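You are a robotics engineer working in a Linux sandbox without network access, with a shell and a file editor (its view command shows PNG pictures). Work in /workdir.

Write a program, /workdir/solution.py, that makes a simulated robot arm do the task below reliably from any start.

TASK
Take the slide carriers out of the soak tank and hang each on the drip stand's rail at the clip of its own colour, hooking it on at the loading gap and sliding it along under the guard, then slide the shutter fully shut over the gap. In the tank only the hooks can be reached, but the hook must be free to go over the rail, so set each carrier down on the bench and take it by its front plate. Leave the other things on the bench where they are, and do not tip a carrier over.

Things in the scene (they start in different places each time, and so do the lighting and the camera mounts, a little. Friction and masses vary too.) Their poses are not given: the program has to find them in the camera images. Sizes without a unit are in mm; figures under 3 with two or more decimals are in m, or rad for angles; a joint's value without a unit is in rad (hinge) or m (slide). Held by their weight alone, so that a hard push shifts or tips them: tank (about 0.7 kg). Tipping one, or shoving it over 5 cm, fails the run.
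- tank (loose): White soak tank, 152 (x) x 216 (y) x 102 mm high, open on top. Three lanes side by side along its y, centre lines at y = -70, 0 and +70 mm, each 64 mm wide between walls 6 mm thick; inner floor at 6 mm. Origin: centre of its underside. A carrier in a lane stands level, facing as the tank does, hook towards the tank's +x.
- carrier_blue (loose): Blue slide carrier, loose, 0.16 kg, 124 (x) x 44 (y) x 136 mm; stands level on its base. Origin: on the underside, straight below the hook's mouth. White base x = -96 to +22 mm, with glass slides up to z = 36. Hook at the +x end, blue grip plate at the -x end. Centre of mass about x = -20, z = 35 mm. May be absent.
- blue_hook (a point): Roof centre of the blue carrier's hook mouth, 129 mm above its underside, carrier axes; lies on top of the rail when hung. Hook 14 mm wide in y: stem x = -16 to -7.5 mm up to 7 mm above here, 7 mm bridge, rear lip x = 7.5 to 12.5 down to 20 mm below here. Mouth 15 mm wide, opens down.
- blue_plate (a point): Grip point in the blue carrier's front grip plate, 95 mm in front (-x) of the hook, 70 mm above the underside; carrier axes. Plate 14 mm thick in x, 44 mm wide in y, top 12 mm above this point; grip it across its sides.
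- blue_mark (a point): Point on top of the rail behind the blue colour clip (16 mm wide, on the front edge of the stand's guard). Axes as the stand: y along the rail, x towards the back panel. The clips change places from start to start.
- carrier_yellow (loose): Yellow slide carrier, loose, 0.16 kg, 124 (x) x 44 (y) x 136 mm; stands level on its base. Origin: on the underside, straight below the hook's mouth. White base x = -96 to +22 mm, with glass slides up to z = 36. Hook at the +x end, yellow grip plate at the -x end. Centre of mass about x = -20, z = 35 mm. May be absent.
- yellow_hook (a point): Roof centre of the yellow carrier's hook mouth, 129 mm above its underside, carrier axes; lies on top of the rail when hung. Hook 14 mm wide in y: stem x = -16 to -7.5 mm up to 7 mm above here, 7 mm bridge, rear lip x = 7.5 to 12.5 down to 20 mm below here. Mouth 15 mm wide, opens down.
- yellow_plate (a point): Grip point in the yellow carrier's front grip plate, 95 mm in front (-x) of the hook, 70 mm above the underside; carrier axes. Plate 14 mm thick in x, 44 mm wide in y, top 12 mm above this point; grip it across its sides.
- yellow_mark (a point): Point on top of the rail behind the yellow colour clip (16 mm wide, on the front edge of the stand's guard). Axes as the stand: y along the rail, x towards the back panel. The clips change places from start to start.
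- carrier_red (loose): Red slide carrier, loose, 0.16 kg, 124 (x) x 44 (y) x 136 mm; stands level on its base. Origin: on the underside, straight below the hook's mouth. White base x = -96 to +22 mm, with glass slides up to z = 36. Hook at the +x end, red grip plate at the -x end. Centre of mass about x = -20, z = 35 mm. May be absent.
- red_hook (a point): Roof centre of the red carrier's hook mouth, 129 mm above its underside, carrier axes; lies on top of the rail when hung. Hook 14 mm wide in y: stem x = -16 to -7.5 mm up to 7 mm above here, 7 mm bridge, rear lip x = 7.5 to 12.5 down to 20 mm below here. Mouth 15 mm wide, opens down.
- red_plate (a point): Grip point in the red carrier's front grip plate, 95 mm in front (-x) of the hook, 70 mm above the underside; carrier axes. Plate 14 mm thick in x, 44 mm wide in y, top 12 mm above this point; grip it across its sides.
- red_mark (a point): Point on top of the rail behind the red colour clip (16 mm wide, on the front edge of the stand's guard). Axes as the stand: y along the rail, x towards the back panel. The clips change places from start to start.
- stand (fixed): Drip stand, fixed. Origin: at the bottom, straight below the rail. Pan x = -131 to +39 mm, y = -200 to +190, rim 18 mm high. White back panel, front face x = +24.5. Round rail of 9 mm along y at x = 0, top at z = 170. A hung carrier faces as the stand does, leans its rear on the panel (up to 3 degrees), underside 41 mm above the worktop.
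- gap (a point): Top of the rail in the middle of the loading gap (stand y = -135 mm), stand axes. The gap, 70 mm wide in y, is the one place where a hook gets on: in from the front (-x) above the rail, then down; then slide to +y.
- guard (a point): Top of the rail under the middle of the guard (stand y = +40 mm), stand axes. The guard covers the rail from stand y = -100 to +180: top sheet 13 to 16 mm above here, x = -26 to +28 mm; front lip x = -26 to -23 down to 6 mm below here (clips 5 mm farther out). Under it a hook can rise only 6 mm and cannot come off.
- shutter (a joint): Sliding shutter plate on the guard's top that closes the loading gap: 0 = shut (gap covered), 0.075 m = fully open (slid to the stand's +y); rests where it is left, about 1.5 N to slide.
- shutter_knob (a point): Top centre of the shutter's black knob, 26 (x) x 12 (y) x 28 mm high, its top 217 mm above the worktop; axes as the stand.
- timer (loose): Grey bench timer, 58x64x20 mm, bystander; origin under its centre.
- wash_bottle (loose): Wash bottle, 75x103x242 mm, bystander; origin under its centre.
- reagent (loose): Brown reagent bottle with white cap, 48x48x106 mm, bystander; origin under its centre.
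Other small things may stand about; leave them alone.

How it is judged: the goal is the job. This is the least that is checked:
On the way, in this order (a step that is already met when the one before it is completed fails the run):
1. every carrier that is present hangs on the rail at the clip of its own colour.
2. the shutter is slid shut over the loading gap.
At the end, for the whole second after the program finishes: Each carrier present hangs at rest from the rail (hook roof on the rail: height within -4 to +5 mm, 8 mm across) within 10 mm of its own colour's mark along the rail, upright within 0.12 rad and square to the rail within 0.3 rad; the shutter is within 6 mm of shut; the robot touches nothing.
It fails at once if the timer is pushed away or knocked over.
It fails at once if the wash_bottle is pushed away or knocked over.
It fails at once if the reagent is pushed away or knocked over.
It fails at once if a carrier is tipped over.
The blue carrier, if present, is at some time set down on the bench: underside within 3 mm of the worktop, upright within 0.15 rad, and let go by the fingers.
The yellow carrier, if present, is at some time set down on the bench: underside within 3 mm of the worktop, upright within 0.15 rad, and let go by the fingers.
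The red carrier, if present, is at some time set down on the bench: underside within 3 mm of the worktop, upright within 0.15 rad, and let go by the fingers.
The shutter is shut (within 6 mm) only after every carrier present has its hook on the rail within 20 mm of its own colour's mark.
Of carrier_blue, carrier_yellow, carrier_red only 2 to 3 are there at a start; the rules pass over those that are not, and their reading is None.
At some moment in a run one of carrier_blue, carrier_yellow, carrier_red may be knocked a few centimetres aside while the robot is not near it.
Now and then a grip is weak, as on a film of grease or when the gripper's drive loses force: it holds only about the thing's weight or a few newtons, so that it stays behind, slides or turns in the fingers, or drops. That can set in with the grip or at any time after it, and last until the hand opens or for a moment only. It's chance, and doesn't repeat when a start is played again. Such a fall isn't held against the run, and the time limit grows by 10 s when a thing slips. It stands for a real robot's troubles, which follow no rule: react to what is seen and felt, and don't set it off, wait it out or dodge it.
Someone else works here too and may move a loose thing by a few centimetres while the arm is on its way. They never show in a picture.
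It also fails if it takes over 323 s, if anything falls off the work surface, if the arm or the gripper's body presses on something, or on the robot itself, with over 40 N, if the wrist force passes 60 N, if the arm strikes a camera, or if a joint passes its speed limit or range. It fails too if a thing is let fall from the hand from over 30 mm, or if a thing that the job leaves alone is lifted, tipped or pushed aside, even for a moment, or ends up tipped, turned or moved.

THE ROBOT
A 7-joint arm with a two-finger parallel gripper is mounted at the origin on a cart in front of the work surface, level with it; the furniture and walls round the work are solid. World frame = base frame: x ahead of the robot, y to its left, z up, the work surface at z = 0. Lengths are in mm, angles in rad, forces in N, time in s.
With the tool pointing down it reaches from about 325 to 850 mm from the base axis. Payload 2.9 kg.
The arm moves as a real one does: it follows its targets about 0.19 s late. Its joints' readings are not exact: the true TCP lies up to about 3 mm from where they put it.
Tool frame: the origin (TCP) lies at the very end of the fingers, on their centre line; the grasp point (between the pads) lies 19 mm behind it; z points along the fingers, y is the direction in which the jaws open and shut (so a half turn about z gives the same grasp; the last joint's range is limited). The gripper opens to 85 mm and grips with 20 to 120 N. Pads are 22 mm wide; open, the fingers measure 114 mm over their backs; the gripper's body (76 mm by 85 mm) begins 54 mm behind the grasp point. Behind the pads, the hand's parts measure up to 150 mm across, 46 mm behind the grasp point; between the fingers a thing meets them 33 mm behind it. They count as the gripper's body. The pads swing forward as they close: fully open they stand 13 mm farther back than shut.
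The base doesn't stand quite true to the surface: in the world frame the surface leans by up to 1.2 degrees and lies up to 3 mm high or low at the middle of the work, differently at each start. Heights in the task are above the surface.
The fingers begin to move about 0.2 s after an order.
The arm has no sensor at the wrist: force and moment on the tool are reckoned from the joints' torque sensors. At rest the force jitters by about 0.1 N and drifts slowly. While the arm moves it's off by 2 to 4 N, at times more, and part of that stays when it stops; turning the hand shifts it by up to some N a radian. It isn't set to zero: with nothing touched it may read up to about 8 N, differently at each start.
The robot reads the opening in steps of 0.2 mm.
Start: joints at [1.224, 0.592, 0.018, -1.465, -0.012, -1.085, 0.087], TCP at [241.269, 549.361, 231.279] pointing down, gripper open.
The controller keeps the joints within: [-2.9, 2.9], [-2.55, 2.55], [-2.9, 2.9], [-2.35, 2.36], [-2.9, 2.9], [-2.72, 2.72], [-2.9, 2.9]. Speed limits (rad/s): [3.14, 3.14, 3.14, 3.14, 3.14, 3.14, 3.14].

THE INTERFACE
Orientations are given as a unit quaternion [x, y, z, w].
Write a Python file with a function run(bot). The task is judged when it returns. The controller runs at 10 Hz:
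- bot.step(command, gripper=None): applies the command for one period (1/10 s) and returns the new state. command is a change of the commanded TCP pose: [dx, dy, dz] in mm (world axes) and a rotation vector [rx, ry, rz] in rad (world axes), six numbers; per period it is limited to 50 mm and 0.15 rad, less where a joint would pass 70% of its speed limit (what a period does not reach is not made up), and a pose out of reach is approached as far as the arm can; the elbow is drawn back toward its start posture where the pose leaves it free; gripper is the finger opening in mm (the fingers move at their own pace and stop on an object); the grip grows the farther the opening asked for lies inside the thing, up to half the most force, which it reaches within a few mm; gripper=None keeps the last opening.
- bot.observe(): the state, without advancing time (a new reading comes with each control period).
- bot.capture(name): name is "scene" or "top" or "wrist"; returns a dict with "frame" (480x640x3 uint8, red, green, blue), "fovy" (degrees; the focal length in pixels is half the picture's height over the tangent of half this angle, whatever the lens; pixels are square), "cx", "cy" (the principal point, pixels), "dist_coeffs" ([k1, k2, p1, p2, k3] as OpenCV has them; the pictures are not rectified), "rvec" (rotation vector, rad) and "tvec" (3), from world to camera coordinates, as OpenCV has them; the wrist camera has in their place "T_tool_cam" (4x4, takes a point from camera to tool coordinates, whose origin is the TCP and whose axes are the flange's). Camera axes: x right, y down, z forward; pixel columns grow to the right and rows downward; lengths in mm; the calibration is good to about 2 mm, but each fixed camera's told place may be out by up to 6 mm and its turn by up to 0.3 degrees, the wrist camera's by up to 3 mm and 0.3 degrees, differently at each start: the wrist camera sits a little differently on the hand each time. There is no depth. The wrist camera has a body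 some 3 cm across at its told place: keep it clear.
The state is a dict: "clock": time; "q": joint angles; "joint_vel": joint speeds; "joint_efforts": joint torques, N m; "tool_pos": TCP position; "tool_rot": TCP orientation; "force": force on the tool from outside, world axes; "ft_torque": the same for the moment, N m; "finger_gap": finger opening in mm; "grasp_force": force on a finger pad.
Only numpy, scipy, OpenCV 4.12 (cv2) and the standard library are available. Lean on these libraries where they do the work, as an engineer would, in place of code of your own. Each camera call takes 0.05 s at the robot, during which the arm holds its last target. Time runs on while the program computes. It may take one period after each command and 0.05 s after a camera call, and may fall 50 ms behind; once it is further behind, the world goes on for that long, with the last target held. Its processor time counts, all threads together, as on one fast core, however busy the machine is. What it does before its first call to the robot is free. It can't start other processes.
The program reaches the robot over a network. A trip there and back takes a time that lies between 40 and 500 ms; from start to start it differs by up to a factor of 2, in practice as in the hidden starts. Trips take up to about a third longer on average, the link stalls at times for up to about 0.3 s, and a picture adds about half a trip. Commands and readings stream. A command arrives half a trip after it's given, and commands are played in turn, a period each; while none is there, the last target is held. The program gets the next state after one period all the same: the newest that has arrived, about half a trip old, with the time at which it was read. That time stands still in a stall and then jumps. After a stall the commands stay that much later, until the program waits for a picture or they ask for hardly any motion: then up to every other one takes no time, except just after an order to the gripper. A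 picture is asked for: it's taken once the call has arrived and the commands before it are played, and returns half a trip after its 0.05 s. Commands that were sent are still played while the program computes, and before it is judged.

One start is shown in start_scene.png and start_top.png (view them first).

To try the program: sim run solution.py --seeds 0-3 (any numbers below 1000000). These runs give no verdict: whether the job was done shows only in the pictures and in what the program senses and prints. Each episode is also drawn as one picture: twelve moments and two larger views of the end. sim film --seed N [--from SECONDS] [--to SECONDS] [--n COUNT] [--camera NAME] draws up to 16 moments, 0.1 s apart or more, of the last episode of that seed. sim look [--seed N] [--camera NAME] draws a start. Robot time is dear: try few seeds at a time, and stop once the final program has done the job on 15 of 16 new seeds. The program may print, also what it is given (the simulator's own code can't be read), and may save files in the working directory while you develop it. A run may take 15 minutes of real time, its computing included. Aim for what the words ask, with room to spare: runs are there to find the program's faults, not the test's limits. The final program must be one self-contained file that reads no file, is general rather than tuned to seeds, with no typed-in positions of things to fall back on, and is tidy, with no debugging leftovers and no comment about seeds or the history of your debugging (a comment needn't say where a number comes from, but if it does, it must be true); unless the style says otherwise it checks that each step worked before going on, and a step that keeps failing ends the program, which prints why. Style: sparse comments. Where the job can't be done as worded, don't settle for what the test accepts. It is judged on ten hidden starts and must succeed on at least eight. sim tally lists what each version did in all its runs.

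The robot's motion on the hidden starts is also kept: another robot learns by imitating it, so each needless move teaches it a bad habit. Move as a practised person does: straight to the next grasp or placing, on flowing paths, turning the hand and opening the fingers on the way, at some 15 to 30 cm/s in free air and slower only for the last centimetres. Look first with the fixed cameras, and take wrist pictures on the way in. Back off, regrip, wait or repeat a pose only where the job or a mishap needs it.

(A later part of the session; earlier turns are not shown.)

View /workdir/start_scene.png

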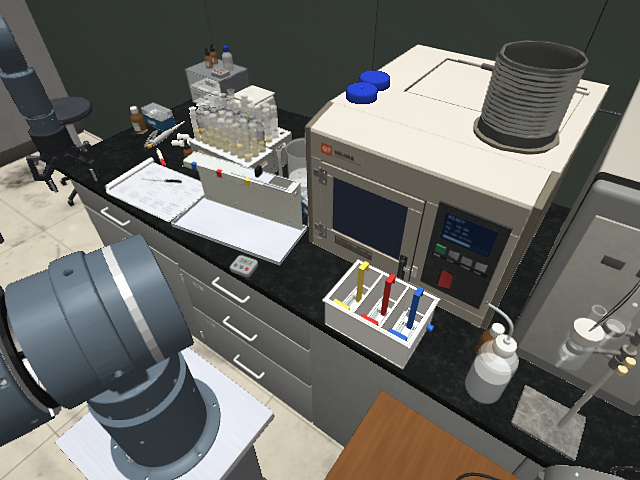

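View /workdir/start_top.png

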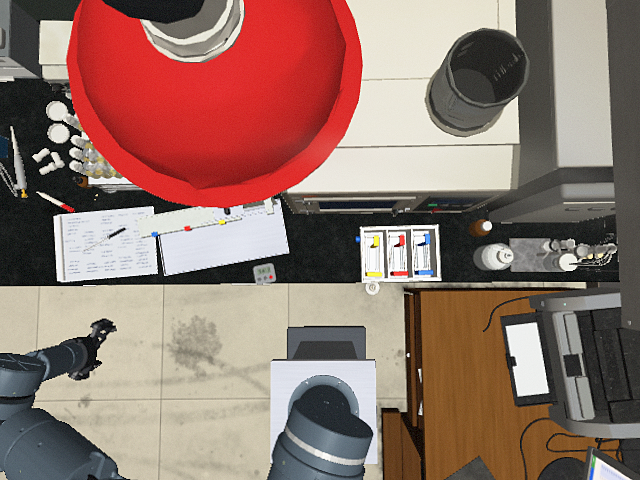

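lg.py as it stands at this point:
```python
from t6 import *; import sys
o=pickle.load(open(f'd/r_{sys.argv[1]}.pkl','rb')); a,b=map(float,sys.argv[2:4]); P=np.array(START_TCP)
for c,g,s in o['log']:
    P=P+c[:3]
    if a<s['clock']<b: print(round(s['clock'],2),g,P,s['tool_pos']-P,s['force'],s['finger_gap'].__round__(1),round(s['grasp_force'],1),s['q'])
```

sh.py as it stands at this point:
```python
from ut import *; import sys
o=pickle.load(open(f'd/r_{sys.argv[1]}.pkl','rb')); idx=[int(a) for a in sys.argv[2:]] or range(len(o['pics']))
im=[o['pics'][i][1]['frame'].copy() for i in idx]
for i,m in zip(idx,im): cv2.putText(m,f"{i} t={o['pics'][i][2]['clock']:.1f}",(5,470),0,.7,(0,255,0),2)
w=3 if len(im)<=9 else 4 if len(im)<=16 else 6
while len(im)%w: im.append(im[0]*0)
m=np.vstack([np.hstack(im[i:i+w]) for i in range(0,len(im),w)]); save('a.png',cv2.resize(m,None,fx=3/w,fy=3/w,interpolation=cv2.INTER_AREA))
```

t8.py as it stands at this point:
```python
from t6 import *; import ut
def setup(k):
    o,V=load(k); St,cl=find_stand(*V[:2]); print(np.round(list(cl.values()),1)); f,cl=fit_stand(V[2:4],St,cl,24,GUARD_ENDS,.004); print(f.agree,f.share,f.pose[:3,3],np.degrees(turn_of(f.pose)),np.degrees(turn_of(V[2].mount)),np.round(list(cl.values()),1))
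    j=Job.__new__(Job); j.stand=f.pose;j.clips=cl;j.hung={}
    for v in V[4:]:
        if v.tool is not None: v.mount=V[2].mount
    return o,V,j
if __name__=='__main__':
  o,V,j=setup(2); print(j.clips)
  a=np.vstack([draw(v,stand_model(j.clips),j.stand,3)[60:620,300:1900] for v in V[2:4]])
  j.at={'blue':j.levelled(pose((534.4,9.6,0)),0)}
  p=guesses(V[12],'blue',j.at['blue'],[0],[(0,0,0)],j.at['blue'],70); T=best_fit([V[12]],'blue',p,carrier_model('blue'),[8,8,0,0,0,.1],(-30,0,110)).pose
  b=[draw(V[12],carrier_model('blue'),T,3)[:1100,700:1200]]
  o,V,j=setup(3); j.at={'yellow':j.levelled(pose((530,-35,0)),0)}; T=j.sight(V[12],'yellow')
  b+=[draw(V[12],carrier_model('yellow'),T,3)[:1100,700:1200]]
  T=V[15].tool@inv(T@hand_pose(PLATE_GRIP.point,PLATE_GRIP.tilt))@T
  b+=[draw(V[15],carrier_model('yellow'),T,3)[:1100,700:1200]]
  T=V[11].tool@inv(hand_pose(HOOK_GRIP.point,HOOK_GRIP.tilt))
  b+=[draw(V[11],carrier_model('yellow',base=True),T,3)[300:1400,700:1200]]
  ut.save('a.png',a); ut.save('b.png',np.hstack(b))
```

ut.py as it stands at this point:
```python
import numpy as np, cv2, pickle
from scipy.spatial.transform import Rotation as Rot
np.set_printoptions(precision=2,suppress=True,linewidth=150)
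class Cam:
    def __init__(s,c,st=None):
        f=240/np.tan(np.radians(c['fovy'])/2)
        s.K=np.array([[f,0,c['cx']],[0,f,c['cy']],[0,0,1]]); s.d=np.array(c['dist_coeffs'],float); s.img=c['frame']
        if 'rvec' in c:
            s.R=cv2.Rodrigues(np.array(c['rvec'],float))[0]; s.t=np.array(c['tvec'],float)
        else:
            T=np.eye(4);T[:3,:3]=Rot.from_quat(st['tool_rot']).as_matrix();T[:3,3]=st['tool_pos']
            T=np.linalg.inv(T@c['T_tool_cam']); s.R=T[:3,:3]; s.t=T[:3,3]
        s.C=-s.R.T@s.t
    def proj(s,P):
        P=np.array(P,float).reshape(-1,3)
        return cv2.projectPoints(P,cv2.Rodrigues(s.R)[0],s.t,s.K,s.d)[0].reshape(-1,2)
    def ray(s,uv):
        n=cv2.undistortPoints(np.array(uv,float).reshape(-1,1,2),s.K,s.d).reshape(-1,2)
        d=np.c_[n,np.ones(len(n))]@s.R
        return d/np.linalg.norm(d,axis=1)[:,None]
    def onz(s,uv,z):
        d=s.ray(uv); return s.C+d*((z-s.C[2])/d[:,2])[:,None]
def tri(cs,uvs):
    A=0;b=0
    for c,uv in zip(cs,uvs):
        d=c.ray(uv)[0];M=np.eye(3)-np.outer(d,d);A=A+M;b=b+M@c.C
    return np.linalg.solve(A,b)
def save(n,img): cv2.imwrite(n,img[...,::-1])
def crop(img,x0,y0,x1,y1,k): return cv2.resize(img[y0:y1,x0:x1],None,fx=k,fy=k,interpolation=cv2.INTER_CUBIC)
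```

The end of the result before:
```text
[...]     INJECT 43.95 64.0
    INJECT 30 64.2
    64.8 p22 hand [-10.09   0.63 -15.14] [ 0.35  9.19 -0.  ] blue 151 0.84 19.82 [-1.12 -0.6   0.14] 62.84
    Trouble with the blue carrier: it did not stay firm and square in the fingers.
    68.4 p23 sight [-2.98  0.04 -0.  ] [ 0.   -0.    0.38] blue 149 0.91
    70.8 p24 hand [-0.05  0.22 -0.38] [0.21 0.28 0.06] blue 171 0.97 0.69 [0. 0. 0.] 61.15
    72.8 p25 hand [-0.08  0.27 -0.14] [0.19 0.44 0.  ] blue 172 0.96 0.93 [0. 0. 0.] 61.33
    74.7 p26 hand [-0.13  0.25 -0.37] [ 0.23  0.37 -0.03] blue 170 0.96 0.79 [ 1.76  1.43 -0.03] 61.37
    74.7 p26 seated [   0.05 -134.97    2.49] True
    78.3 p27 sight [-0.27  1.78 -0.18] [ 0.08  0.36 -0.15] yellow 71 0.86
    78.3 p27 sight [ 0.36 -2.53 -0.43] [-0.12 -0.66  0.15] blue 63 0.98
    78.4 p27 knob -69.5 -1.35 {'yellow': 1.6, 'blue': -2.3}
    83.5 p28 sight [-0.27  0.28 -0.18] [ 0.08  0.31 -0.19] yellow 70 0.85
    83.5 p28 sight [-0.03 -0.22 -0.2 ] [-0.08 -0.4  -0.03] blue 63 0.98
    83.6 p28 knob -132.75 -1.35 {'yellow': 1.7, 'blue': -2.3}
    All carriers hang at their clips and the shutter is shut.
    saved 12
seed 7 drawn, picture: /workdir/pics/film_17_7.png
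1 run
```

```bash
cd /workdir && python3 lg.py 12 9.8 11 | cut -c1-95; echo; python3 lg.py 12 24.3 35 | cut -c1-95; python3 sh.py 12 9 10 11 12 14 22
```

View /workdir/a.png

```text
9.88 0 [ 496.74 -347.2   107.85] [-0.01  0.61 -0.38] [-2.11 -5.34  2.25] 30.5 0.0 [-0.79  0.62 
9.97 0 [ 496.74 -347.2   107.85] [ 0.6   0.51 -0.42] [-2.47 -5.38  2.56] 15.7 0.4 [-0.79  0.62 
10.07 0 [ 496.74 -347.2   107.85] [ 0.85  0.43 -0.4 ] [-2.28 -4.78  3.13] 12.9 60.1 [-0.79  0.6
10.18 13.8 [ 496.97 -347.08  111.05] [ 0.69  0.05 -3.64] [-2.57 -3.87  4.4 ] 12.9 60.3 [-0.79  
10.27 None [ 497.28 -346.95  117.31] [ 0.42 -0.32 -9.94] [-2.38 -3.3   5.39] 12.9 60.4 [-0.79  
10.38 None [ 497.46 -346.96  127.77] [ -0.11  -0.77 -20.5 ] [-0.97 -4.22  2.72] 13.8 13.2 [-0.7
10.47 None [ 496.74 -347.2   107.85] [-0.02 -1.77  2.18] [-1.25 -4.89 -2.88] 13.8 8.6 [-0.79  0
10.57 34 [ 496.74 -347.2   107.85] [-0.41 -0.89  9.76] [-2.15 -3.25 -1.31] 13.8 8.6 [-0.79  0.6
10.68 34 [ 496.74 -347.2   107.85] [-0.86 -0.71  8.94] [-1.04 -4.46 -1.79] 13.8 8.6 [-0.79  0.6
10.77 34 [ 496.74 -347.2   107.85] [ 0.92 -0.95  8.33] [-0.64 -5.45  2.38] 16.3 0.0 [-0.79  0.6
10.88 34 [ 496.74 -347.2   107.85] [ 1.15 -0.25  4.6 ] [-0.78 -5.35  2.28] 32.1 0.0 [-0.8   0.6
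10.97 None [ 495.3  -347.18  110.86] [ 1.93  0.2  -0.74] [-0.07 -4.98  2.4 ] 34.0 0.0 [-0.8   0

24.37 None [487.15  92.78 117.77] [ -9.97 -42.17 -11.71] [-0.48 -6.35 -1.95] 43.0 61.2 [ 0.24  
24.48 None [488.63 106.99 120.04] [ -9.22 -39.07  -9.17] [ -6.29 -10.05  -2.16] 43.0 62.0 [ 0.2
24.57 43.95 [489.36 117.38 121.39] [ -5.04 -34.08  -5.62] [ 0.36 -6.04 -1.8 ] 43.0 61.8 [ 0.32 
24.68 None [489.74 123.63 122.14] [ -0.97 -23.29  -0.69] [ 0.03 -6.14 -1.53] 43.0 61.8 [ 0.37  
24.77 None [489.9  126.25 122.46] [  0.52 -14.23   2.97] [ 0.05 -6.15 -0.81] 43.8 13.4 [ 0.4   
24.86 None [489.9  126.25 122.46] [ 1.93 -5.87  5.26] [ 1.09 -5.96  0.22] 44.0 2.8 [ 0.43  0.52
24.98 None [489.9  126.25 122.46] [ 1.26 -0.99  3.44] [ 2.33 -6.22 -0.01] 44.0 1.7 [ 0.44  0.53
25.07 None [489.9  126.25 122.46] [ 0.75 -0.57  1.82] [-0.15 -7.18  8.45] 44.0 2.9 [ 0.45  0.53
25.53 None [489.65 126.55 122.51] [ 0.74 -0.69  0.9 ] [ 0.27 -7.14  7.37] 44.0 2.8 [ 0.45  0.53
25.63 None [489.29 126.6  122.54] [ 1.04 -0.42  0.66] [-0.05 -7.64  9.18] 44.0 3.2 [ 0.45  0.54
25.73 None [489.12 126.57 122.55] [ 0.88 -0.38  0.19] [ 0.3  -7.41  8.67] 44.0 3.1 [ 0.45  0.54
25.82 None [485.96 126.34 121.86] [ 3.73 -0.08  0.74] [ 0.39 -7.24  8.28] 44.0 3.2 [ 0.46  0.54
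25.93 None [480.69 125.95 120.72] [8.77 0.44 1.88] [ 1.17 -7.55  5.81] 44.0 3.3 [ 0.46  0.54 -0
26.03 None [474.12 125.55 119.16] [15.02  1.74  3.43] [ 1.68 -7.52  4.57] 44.0 3.3 [ 0.46  0.54
26.13 None [467.54 125.42 117.03] [15.43  0.91  3.1 ] [-0.14 -7.47  9.75] 44.0 5.5 [ 0.46  0.54
26.23 None [461.28 125.75 114.11] [14.6  -0.71  2.43] [ 0.3  -6.03  6.32] 44.0 6.0 [ 0.47  0.54
26.33 None [455.37 126.62 110.63] [13.73 -2.29  2.87] [ 2.09 -4.74  1.2 ] 44.0 5.9 [ 0.47  0.54
26.43 None [450.1  128.77 107.08] [13.4  -4.91  5.39] [ 2.31 -4.47  0.88] 44.0 5.0 [ 0.48  0.53
26.53 None [446.22 133.02 103.93] [11.88 -9.59  7.39] [ 2.19 -5.03  0.86] 44.0 4.1 [ 0.48  0.53
26.63 None [443.75 138.83 101.31] [  9.38 -13.31   7.69] [ 2.04 -7.37  2.2 ] 44.0 4.5 [ 0.49  0
26.73 None [441.81 145.06  98.92] [  7.72 -14.2    8.53] [ 1.85 -7.09  1.1 ] 44.0 4.7 [ 0.5   0
26.83 None [439.94 151.32  96.54] [  7.72 -13.49  10.42] [ 1.65 -7.53  1.73] 44.0 4.8 [ 0.52  0
26.93 None [438.92 157.56  94.1 ] [  6.16 -12.25   9.92] [ 1.74 -7.78  2.67] 44.0 5.6 [ 0.54  0
27.02 None [440.48 163.17  91.7 ] [  1.08 -10.77   7.58] [ 1.35 -6.38  2.36] 44.0 5.9 [ 0.56  0
27.13 None [444.94 167.47  89.6 ] [ -7.07 -11.5    5.15] [ 1.37 -6.67  2.84] 44.0 5.6 [ 0.58  0
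27.23 None [450.69 170.86  87.76] [-16.09 -12.23   2.91] [-0.1  -7.36  2.33] 44.0 5.1 [ 0.6   0
27.33 None [456.59 174.09  85.98] [-16.88 -10.17   3.08] [-0.87 -6.64  1.53] 44.0 4.2 [ 0.6   0
27.43 None [462.55 177.28  84.36] [-14.54  -8.21   3.8 ] [-1.25 -6.19  0.87] 44.0 3.9 [ 0.61  0
27.53 None [468.64 180.4   83.24] [-12.87  -7.48   3.71] [-1.87 -6.21  0.44] 44.0 3.1 [ 0.61  0
27.63 None [474.89 183.38  82.8 ] [-13.64  -7.38   2.44] [-1.62 -6.47  1.08] 44.0 2.4 [ 0.61  0
27.73 None [481.16 186.24  82.46] [-15.23  -7.6    1.37] [-1.33 -6.76  0.98] 44.0 2.2 [ 0.61  0
27.83 None [486.64 188.71  80.55] [-14.22  -6.75   2.45] [-1.23 -7.08  1.23] 44.0 2.2 [ 0.61  0
27.86 None [489.94 190.19  76.62] [-16.01  -7.49   6.25] [-1.3  -7.05  1.11] 44.0 2.2 [ 0.61  0
28.03 None [491.13 190.72  72.51] [-7.16 -2.64  8.76] [-0.93 -6.64  1.75] 44.0 2.2 [ 0.61  0.65
28.13 None [491.55 190.9   69.33] [-3.93 -1.44  9.34] [-0.98 -6.28  2.25] 44.0 2.2 [ 0.61  0.66
28.23 None [491.79 191.    67.44] [-3.8  -1.83  7.19] [-0.23 -5.92  2.88] 44.0 2.5 [ 0.61  0.67
28.32 None [491.86 191.03  66.92] [-5.24 -1.32  3.47] [ 0.54 -5.72  2.39] 44.0 2.3 [ 0.6   0.68
28.43 62 [491.86 191.03  66.92] [-2.54 -0.66  1.55] [-1.03 -5.98  7.83] 44.0 3.0 [ 0.6   0.68 -
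28.53 62 [491.86 191.03  66.92] [-1.61 -0.61  0.64] [-1.94 -5.68  8.5 ] 44.0 3.2 [ 0.59  0.68 -
28.62 62 [491.86 191.03  66.92] [-1.38 -0.57  0.31] [-0.2  -5.31  2.46] 46.5 0.0 [ 0.59  0.68 -
28.73 62 [491.86 191.03  66.92] [-0.66 -0.12  0.14] [-0.39 -5.34  1.91] 61.2 0.0 [ 0.59  0.69 -
28.82 None [491.03 190.73  69.39] [ 0.69  0.42 -2.36] [-0.59 -5.36  1.38] 62.0 0.0 [ 0.59  0.69
28.92 None [489.39 190.14  74.3 ] [ 2.72  1.12 -7.18] [-0.53 -5.32  1.36] 62.0 0.0 [ 0.59  0.69
29.03 None [486.72 189.18  82.26] [  5.51   1.96 -15.1 ] [-0.52 -5.29  1.26] 62.0 0.0 [ 0.59  0
29.12 None [483.57 188.05  91.67] [  8.97   3.22 -23.76] [-0.55 -5.25 -0.47] 62.0 0.0 [ 0.59  0
29.23 None [480.9  187.09  99.64] [ 11.56   3.68 -23.55] [ 1.47 -4.42 -1.  ] 62.0 0.0 [ 0.6   0
29.33 None [479.26 186.49 104.54] [  8.65   1.87 -18.09] [ 0.87 -5.31 -0.31] 62.0 0.0 [ 0.61  0
29.43 None [478.57 186.25 106.6 ] [  6.58   1.75 -10.82] [ 1.26 -5.08 -1.09] 62.0 0.0 [ 0.62  0
29.53 62 [478.43 186.2  107.01] [ 3.97  1.65 -3.97] [ 1.55 -4.42 -0.59] 62.0 0.0 [ 0.63  0.61 -
29.62 None [478.43 186.2  107.01] [ 2.16  1.22 -1.25] [ 1.07 -4.61 -0.5 ] 62.0 0.0 [ 0.63  0.6 
29.73 None [478.43 186.2  107.01] [ 0.86  0.68 -0.56] [ 1.21 -4.46 -0.79] 62.0 0.0 [ 0.63  0.6 
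29.83 None [478.43 186.2  107.01] [ 0.15  0.21 -0.69] [ 1.13 -4.25 -0.36] 62.0 0.0 [ 0.63  0.6 
30.14 None [477.93 185.32 105.08] [0.49 0.73 1.82] [ 0.86 -4.12 -0.28] 62.0 0.0 [ 0.63  0.6  -0
30.23 None [477.11 183.8  101.41] [1.08 2.09 5.5 ] [ 1.03 -3.77 -0.14] 62.0 0.0 [ 0.63  0.6  -0
30.33 None [476.65 182.31  95.68] [-0.58  2.4  10.22] [ 0.79 -4.07  0.92] 62.0 0.0 [ 0.63  0.6 
30.44 None [477.34 181.87  88.73] [-4.21  2.02 13.16] [ 0.22 -4.19  1.6 ] 62.0 0.0 [ 0.62  0.6 
30.53 None [478.88 182.34  81.81] [-3.39  1.46 17.59] [-0.51 -4.04  1.71] 62.0 0.0 [ 0.6   0.6 
30.63 None [480.58 183.05  75.19] [-2.33  0.43 21.66] [-1.28 -4.11  2.56] 62.0 0.0 [ 0.58  0.6 
30.74 None [482.23 183.74  68.77] [-1.9  -0.58 20.9 ] [-0.85 -3.59  2.44] 62.0 0.0 [ 0.57  0.61
30.84 None [483.55 184.29  63.67] [-2.5  -1.39 16.93] [-0.1  -4.65  1.99] 62.0 0.0 [ 0.56  0.63
30.94 None [484.19 184.56  61.16] [-2.93 -1.83 10.96] [ 0.38 -4.57  1.43] 62.0 0.0 [ 0.55  0.65
31.04 None [484.33 184.61  60.63] [-3.12 -1.76  4.93] [ 0.44 -4.77  1.58] 62.0 0.0 [ 0.55  0.66
31.14 30 [484.33 184.61  60.63] [-2.92 -1.67  1.14] [ 0.71 -4.99  1.51] 62.0 0.0 [ 0.54  0.67 -
31.24 30 [484.33 184.61  60.63] [-2.64 -1.51 -0.23] [ 0.71 -5.12  1.73] 62.0 0.0 [ 0.54  0.67 -
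31.34 30 [484.18 184.55  61.21] [-2.19 -1.24 -0.92] [ 0.59 -5.18  1.64] 58.6 0.0 [ 0.54  0.67 -
31.43 30 [484.18 184.55  61.21] [-2.2  -1.1  -0.93] [ 0.35 -4.96  1.9 ] 45.1 0.2 [ 0.54  0.67 -
31.54 30 [484.18 184.55  61.21] [-1.9  -1.08 -0.73] [-0.31 -5.92  4.58] 43.0 61.5 [ 0.54  0.67 
31.63 None [483.8  184.29  64.46] [-0.85 -0.25 -3.92] [ 0.08 -5.45 -0.09] 43.0 60.9 [ 0.54  0.6
31.73 None [483.17 183.87  69.84] [ 0.41  0.51 -9.01] [ 0.08 -5.48 -1.12] 43.0 61.0 [ 0.54  0.6
31.84 None [482.54 183.44  75.23] [  1.74   1.35 -14.14] [-0.41 -5.3  -1.44] 43.0 61.0 [ 0.54  
31.94 None [482.22 183.23  77.93] [  1.08   0.41 -15.79] [ 0.62 -4.83 -2.77] 43.0 61.0 [ 0.54  
32.03 None [482.16 183.18  78.48] [ -0.08  -1.35 -10.91] [ 0.46 -4.92 -2.58] 43.0 61.0 [ 0.55  
32.14 None [482.16 183.18  78.48] [ 0.85 -0.42 -3.81] [ 0.75 -5.04 -1.74] 43.0 61.0 [ 0.55  0.6
32.24 None [482.16 183.18  78.48] [ 0.84  0.37 -0.74] [ 0.7  -4.87 -1.91] 43.0 61.0 [ 0.56  0.6
32.34 None [482.16 183.18  78.48] [ 0.3   0.36 -0.3 ] [ 0.64 -4.72 -2.04] 43.0 61.0 [ 0.56  0.6
32.59 43.85 [482.16 183.18  78.48] [-0.08  0.09 -0.25] [ 0.8  -4.47 -1.87] 43.0 61.0 [ 0.56  0.
32.69 43.85 [482.16 183.18  78.48] [-0.09  0.04 -0.24] [ 0.78 -4.43 -1.88] 43.0 61.0 [ 0.56  0.
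32.79 None [481.87 183.16  76.28] [0.2  0.03 1.99] [ 0.89 -4.51 -1.95] 43.8 10.3 [ 0.56  0.64 -
32.88 None [481.49 183.14  73.39] [0.57 0.04 4.87] [ 0.84 -4.45 -1.8 ] 44.0 8.2 [ 0.56  0.64 -0
32.99 None [481.06 183.11  70.15] [1.   0.07 8.12] [ 0.91 -4.39 -1.9 ] 44.0 8.2 [ 0.56  0.64 -0
33.09 None [480.64 183.08  66.91] [ 1.5   0.11 11.37] [ 0.05 -4.51 -2.03] 44.0 8.2 [ 0.56  0.64
33.19 None [480.22 183.06  63.67] [ 5.71  2.41 14.7 ] [ 0.77 -5.18  0.5 ] 44.0 8.0 [ 0.56  0.64
33.29 None [479.79 183.03  60.43] [ 5.51  3.96 13.17] [ 1.92 -3.91  1.44] 44.0 8.0 [ 0.56  0.65
33.39 None [479.37 183.    57.19] [ 2.35  1.94 10.04] [ 2.06 -4.16  0.58] 44.0 8.0 [ 0.55  0.66
33.49 None [478.94 182.97  53.95] [1.64 0.75 8.69] [ 1.53 -4.18  1.  ] 44.0 8.0 [ 0.55  0.67 -0
33.59 None [478.52 182.94  50.71] [2.91 0.46 9.35] [-1.21 -5.32 17.23] 44.0 9.3 [ 0.54  0.67 -0
33.68 None [478.14 182.92  47.82] [ 4.27  0.55 10.1 ] [-1.89 -5.21 20.55] 44.0 9.3 [ 0.54  0.67
33.79 None [482.23 183.42  59.41] [ 0.14  0.1  -4.57] [-1.01 -5.66 21.11] 44.0 9.3 [ 0.54  0.68
33.89 55.968 [482.23 183.42  59.41] [-0.05  0.04 -6.73] [-0.26 -5.27 20.79] 44.0 9.4 [ 0.53  0.
33.98 55.968 [482.23 183.42  59.41] [-0.17  0.08 -6.67] [ 1.59 -4.91 13.9 ] 44.0 8.6 [ 0.53  0.
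34.08 55.968 [482.23 183.42  59.41] [-2.18 -0.27 -7.16] [ 1.88 -4.28  2.84] 46.3 0.0 [ 0.53  0.
34.17 55.968 [482.23 183.42  59.41] [-5.12 -2.2  -8.14] [ 1.81 -4.42  1.6 ] 55.9 0.0 [ 0.53  0.
34.29 None [481.46 183.1   62.38] [-1.76 -2.49 -8.23] [ 0.3  -4.96  0.09] 55.9 0.0 [ 0.53  0.68
34.38 None [479.94 182.47  68.3 ] [  1.29  -1.32 -11.52] [ 0.08 -5.53 -0.37] 55.9 0.0 [ 0.53  0
34.49 None [477.4  181.41  78.17] [  3.34   0.62 -18.03] [ 0.57 -5.27 -1.16] 55.9 0.0 [ 0.54  0
34.59 None [473.84 180.08  91.99] [  6.19   2.05 -26.39] [ 1.03 -5.04 -1.46] 55.9 0.0 [ 0.55  0
34.69 None [469.39 179.17 109.28] [  9.34   2.68 -34.76] [ 0.42 -4.88 -1.35] 55.9 0.0 [ 0.55  0
34.79 None [464.5  179.75 128.25] [ 11.95   1.36 -40.95] [ 0.75 -4.86 -1.15] 55.9 0.0 [ 0.57  0
34.88 85 [459.71 182.32 146.81] [ 12.77  -2.37 -45.12] [ 0.35 -5.15 -1.1 ] 55.9 0.0 [ 0.59  0.5
34.99 85 [455.01 186.52 165.  ] [ 10.7   -7.64 -44.71] [ 0.57 -6.3  -1.9 ] 55.9 0.0 [ 0.63  0.5
```

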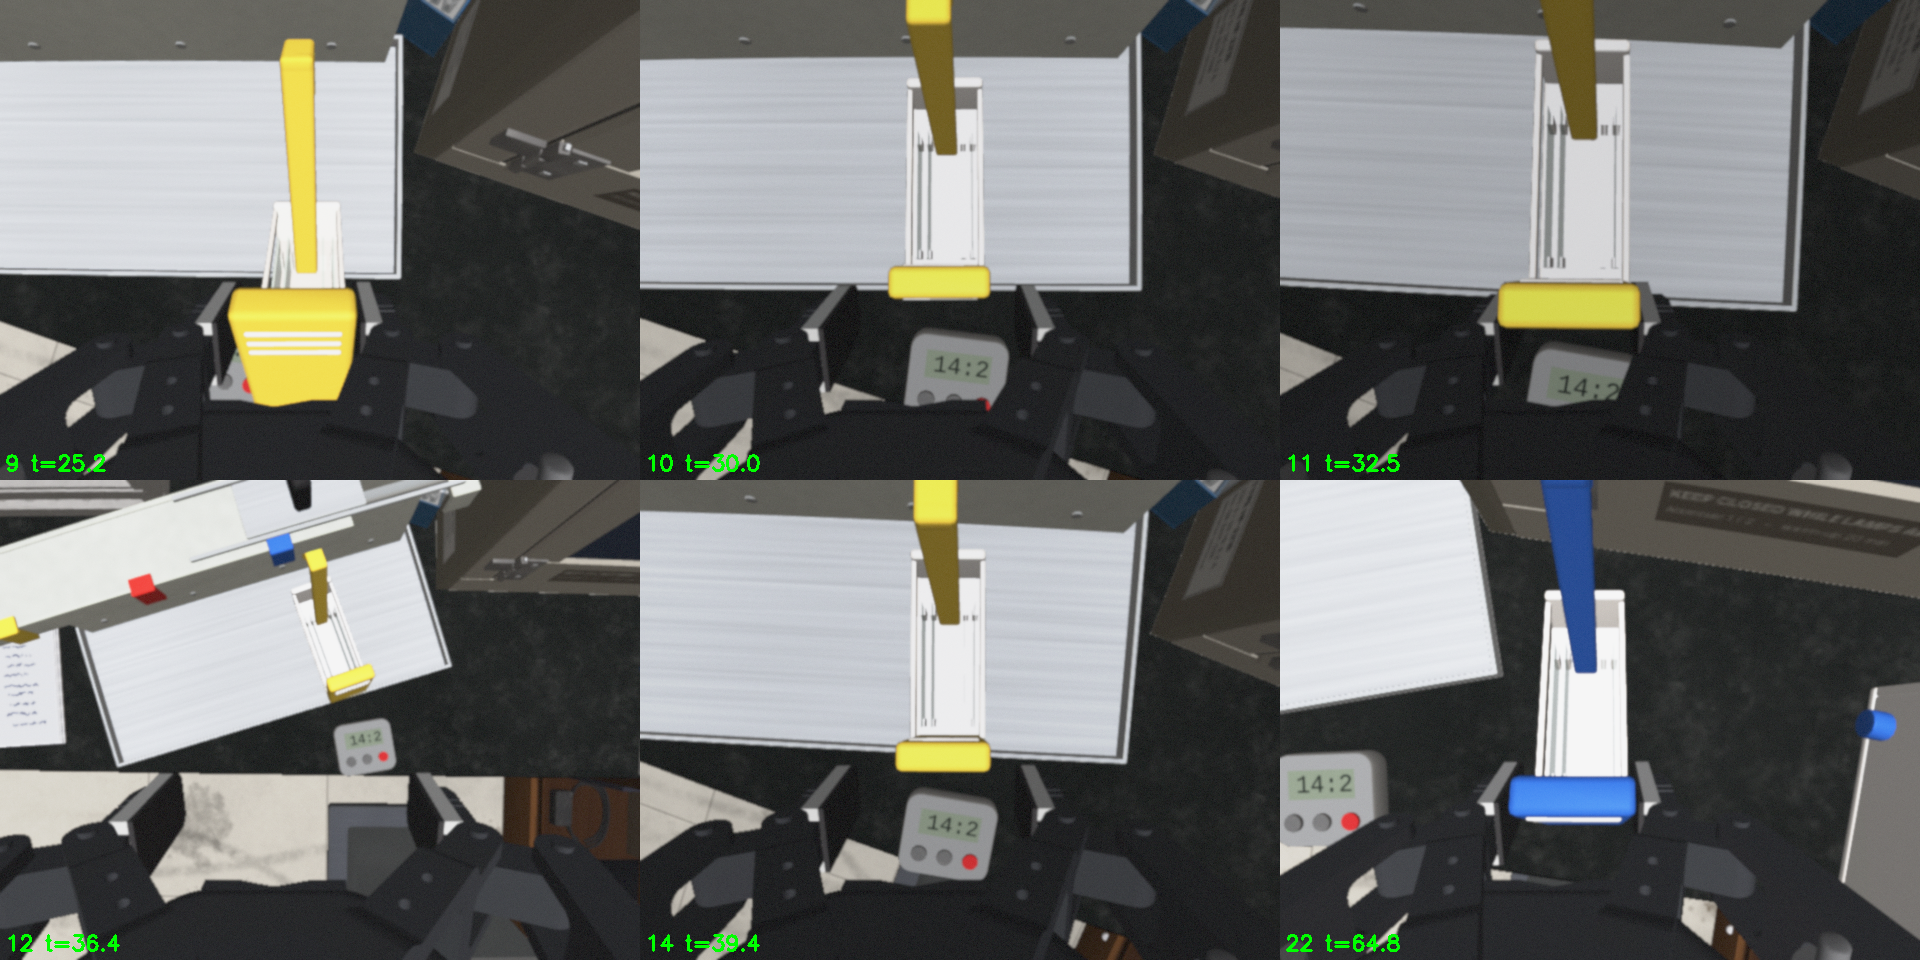

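```bash
cd /workdir && cat > t19.py <<'E'
from t8 import *; import ut
o,V,j=setup(12)
print('oven corner',V[12].at_height([(437,110)],0,j.stand), apply(j.stand,V[12].at_height([(437,110),(630,117)],0,j.stand)))
ims=[]
for k in (4,5,6,7,12):
    o,V,j=setup(k)
    v=V[3]; ims.append(v.rgb)
    # carry phase: forces
    P=np.array(START_TCP); best=[]
    for c,g,s in o['log']:
        P=P+c[:3]
        if s['grasp_force']>50 and s['finger_gap']>40 and 20<s['tool_pos'][1]<140 and s['tool_pos'][2]>85:
            T=pose(s['tool_pos'],Rot.from_quat(s['tool_rot']).as_rotvec())@inv(hand_pose(PLATE_GRIP.point,.26))
            best.append((round(s['clock'],1),apply(T,(22,-22,0)).round().tolist(),s['force'].round().tolist()))
    for b in best[:7]: print('   ',b)
ims.append(ims[0]*0)
ut.save('a.png',np.vstack([np.hstack(ims[:3]),np.hstack(ims[3:])]))
E
python3 t19.py
```

View /workdir/a.png

```text
[-49.9 139.9  45.3]
799 0.9534606205250596 [572.32 297.11   7.77] [ 0.88 -0.55 17.1 ] [-0.    0.2   0.16] [-50.2 138.6  44.1]
oven corner [[ -38.63 -215.65    0.  ]] [[ 598.84   79.66    4.37]
 [ 595.29 -153.6     0.5 ]]
[144.6  40.8 -55.2]
824 0.9809523809523809 [583.72 321.88   2.02] [ 0.33 -1.03  5.89] [ 0.03 -0.05  0.31] [144.3  41.2 -54.3]
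    (20.6, [563.0, 36.0, 38.0], [2.0, -3.0, -2.0])
    (20.7, [566.0, 56.0, 46.0], [1.0, -3.0, -1.0])
    (20.8, [569.0, 80.0, 55.0], [1.0, -3.0, -2.0])
    (20.9, [573.0, 105.0, 64.0], [3.0, -2.0, -1.0])
    (21.0, [575.0, 125.0, 69.0], [2.0, -2.0, -1.0])
    (53.4, [564.0, 36.0, 38.0], [2.0, -2.0, -2.0])
    (53.5, [566.0, 60.0, 47.0], [2.0, -3.0, -3.0])
[144.9  44.  -50. ]
804 0.95260663507109 [573.7  320.19  -0.31] [-0.18  0.72 13.53] [0.02 0.07 0.13] [142.2  42.  -51.1]
    (20.9, [569.0, 25.0, 37.0], [-5.0, 1.0, -4.0])
    (21.0, [574.0, 47.0, 44.0], [-6.0, 2.0, -4.0])
    (21.1, [578.0, 67.0, 50.0], [-6.0, 1.0, -3.0])
    (21.2, [583.0, 91.0, 56.0], [-5.0, 1.0, -3.0])
    (21.3, [587.0, 112.0, 62.0], [-5.0, 1.0, -3.0])
    (21.4, [591.0, 130.0, 68.0], [-5.0, 1.0, -4.0])
    (60.6, [568.0, 21.0, 37.0], [-5.0, 1.0, -3.0])
[-49.   48.  142.2]
814 0.9621749408983451 [558.59 314.11   5.05] [ 1.   -0.16 16.18] [0.02 0.14 0.4 ] [-49.4  47.1 137.9]
    (19.6, [571.0, 33.0, 42.0], [2.0, -6.0, -2.0])
    (19.7, [575.0, 57.0, 49.0], [2.0, -6.0, -2.0])
    (19.8, [579.0, 79.0, 56.0], [2.0, -6.0, -2.0])
    (19.9, [582.0, 100.0, 61.0], [1.0, -6.0, -2.0])
    (20.0, [584.0, 118.0, 66.0], [1.0, -6.0, -3.0])
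    (20.1, [587.0, 136.0, 73.0], [1.0, -6.0, -3.0])
    (20.2, [589.0, 147.0, 77.0], [2.0, -5.0, -2.0])
[ 44.3 -56.1 139.8]
796 0.9590361445783132 [577.33 323.23   5.5 ] [0.27 0.78 7.86] [-0.01  0.09  0.15] [ 45.3 -55.2 140.9]
    (20.9, [563.0, 17.0, 38.0], [1.0, -1.0, -0.0])
    (21.0, [565.0, 36.0, 43.0], [1.0, -2.0, -0.0])
    (21.1, [568.0, 61.0, 50.0], [1.0, -1.0, -1.0])
    (21.2, [571.0, 85.0, 57.0], [1.0, -0.0, 0.0])
    (21.4, [575.0, 108.0, 65.0], [1.0, -0.0, 1.0])
    (21.4, [579.0, 128.0, 73.0], [0.0, -0.0, 2.0])
    (57.3, [563.0, 24.0, 38.0], [1.0, -1.0, -1.0])
[-49.9 139.9  45.3]
799 0.9534606205250596 [572.32 297.11   7.77] [ 0.88 -0.55 17.1 ] [-0.    0.2   0.16] [-50.2 138.6  44.1]
    (24.3, [586.0, 35.0, 51.0], [-0.0, -6.0, -2.0])
    (24.4, [592.0, 56.0, 57.0], [-0.0, -6.0, -2.0])
    (24.5, [593.0, 77.0, 62.0], [-6.0, -10.0, -2.0])
    (24.6, [598.0, 95.0, 67.0], [0.0, -6.0, -2.0])
    (24.7, [603.0, 114.0, 74.0], [0.0, -6.0, -2.0])
    (42.9, [595.0, 144.0, 65.0], [-1.0, -6.0, -2.0])
    (43.0, [600.0, 140.0, 70.0], [-1.0, -4.0, -2.0])
```

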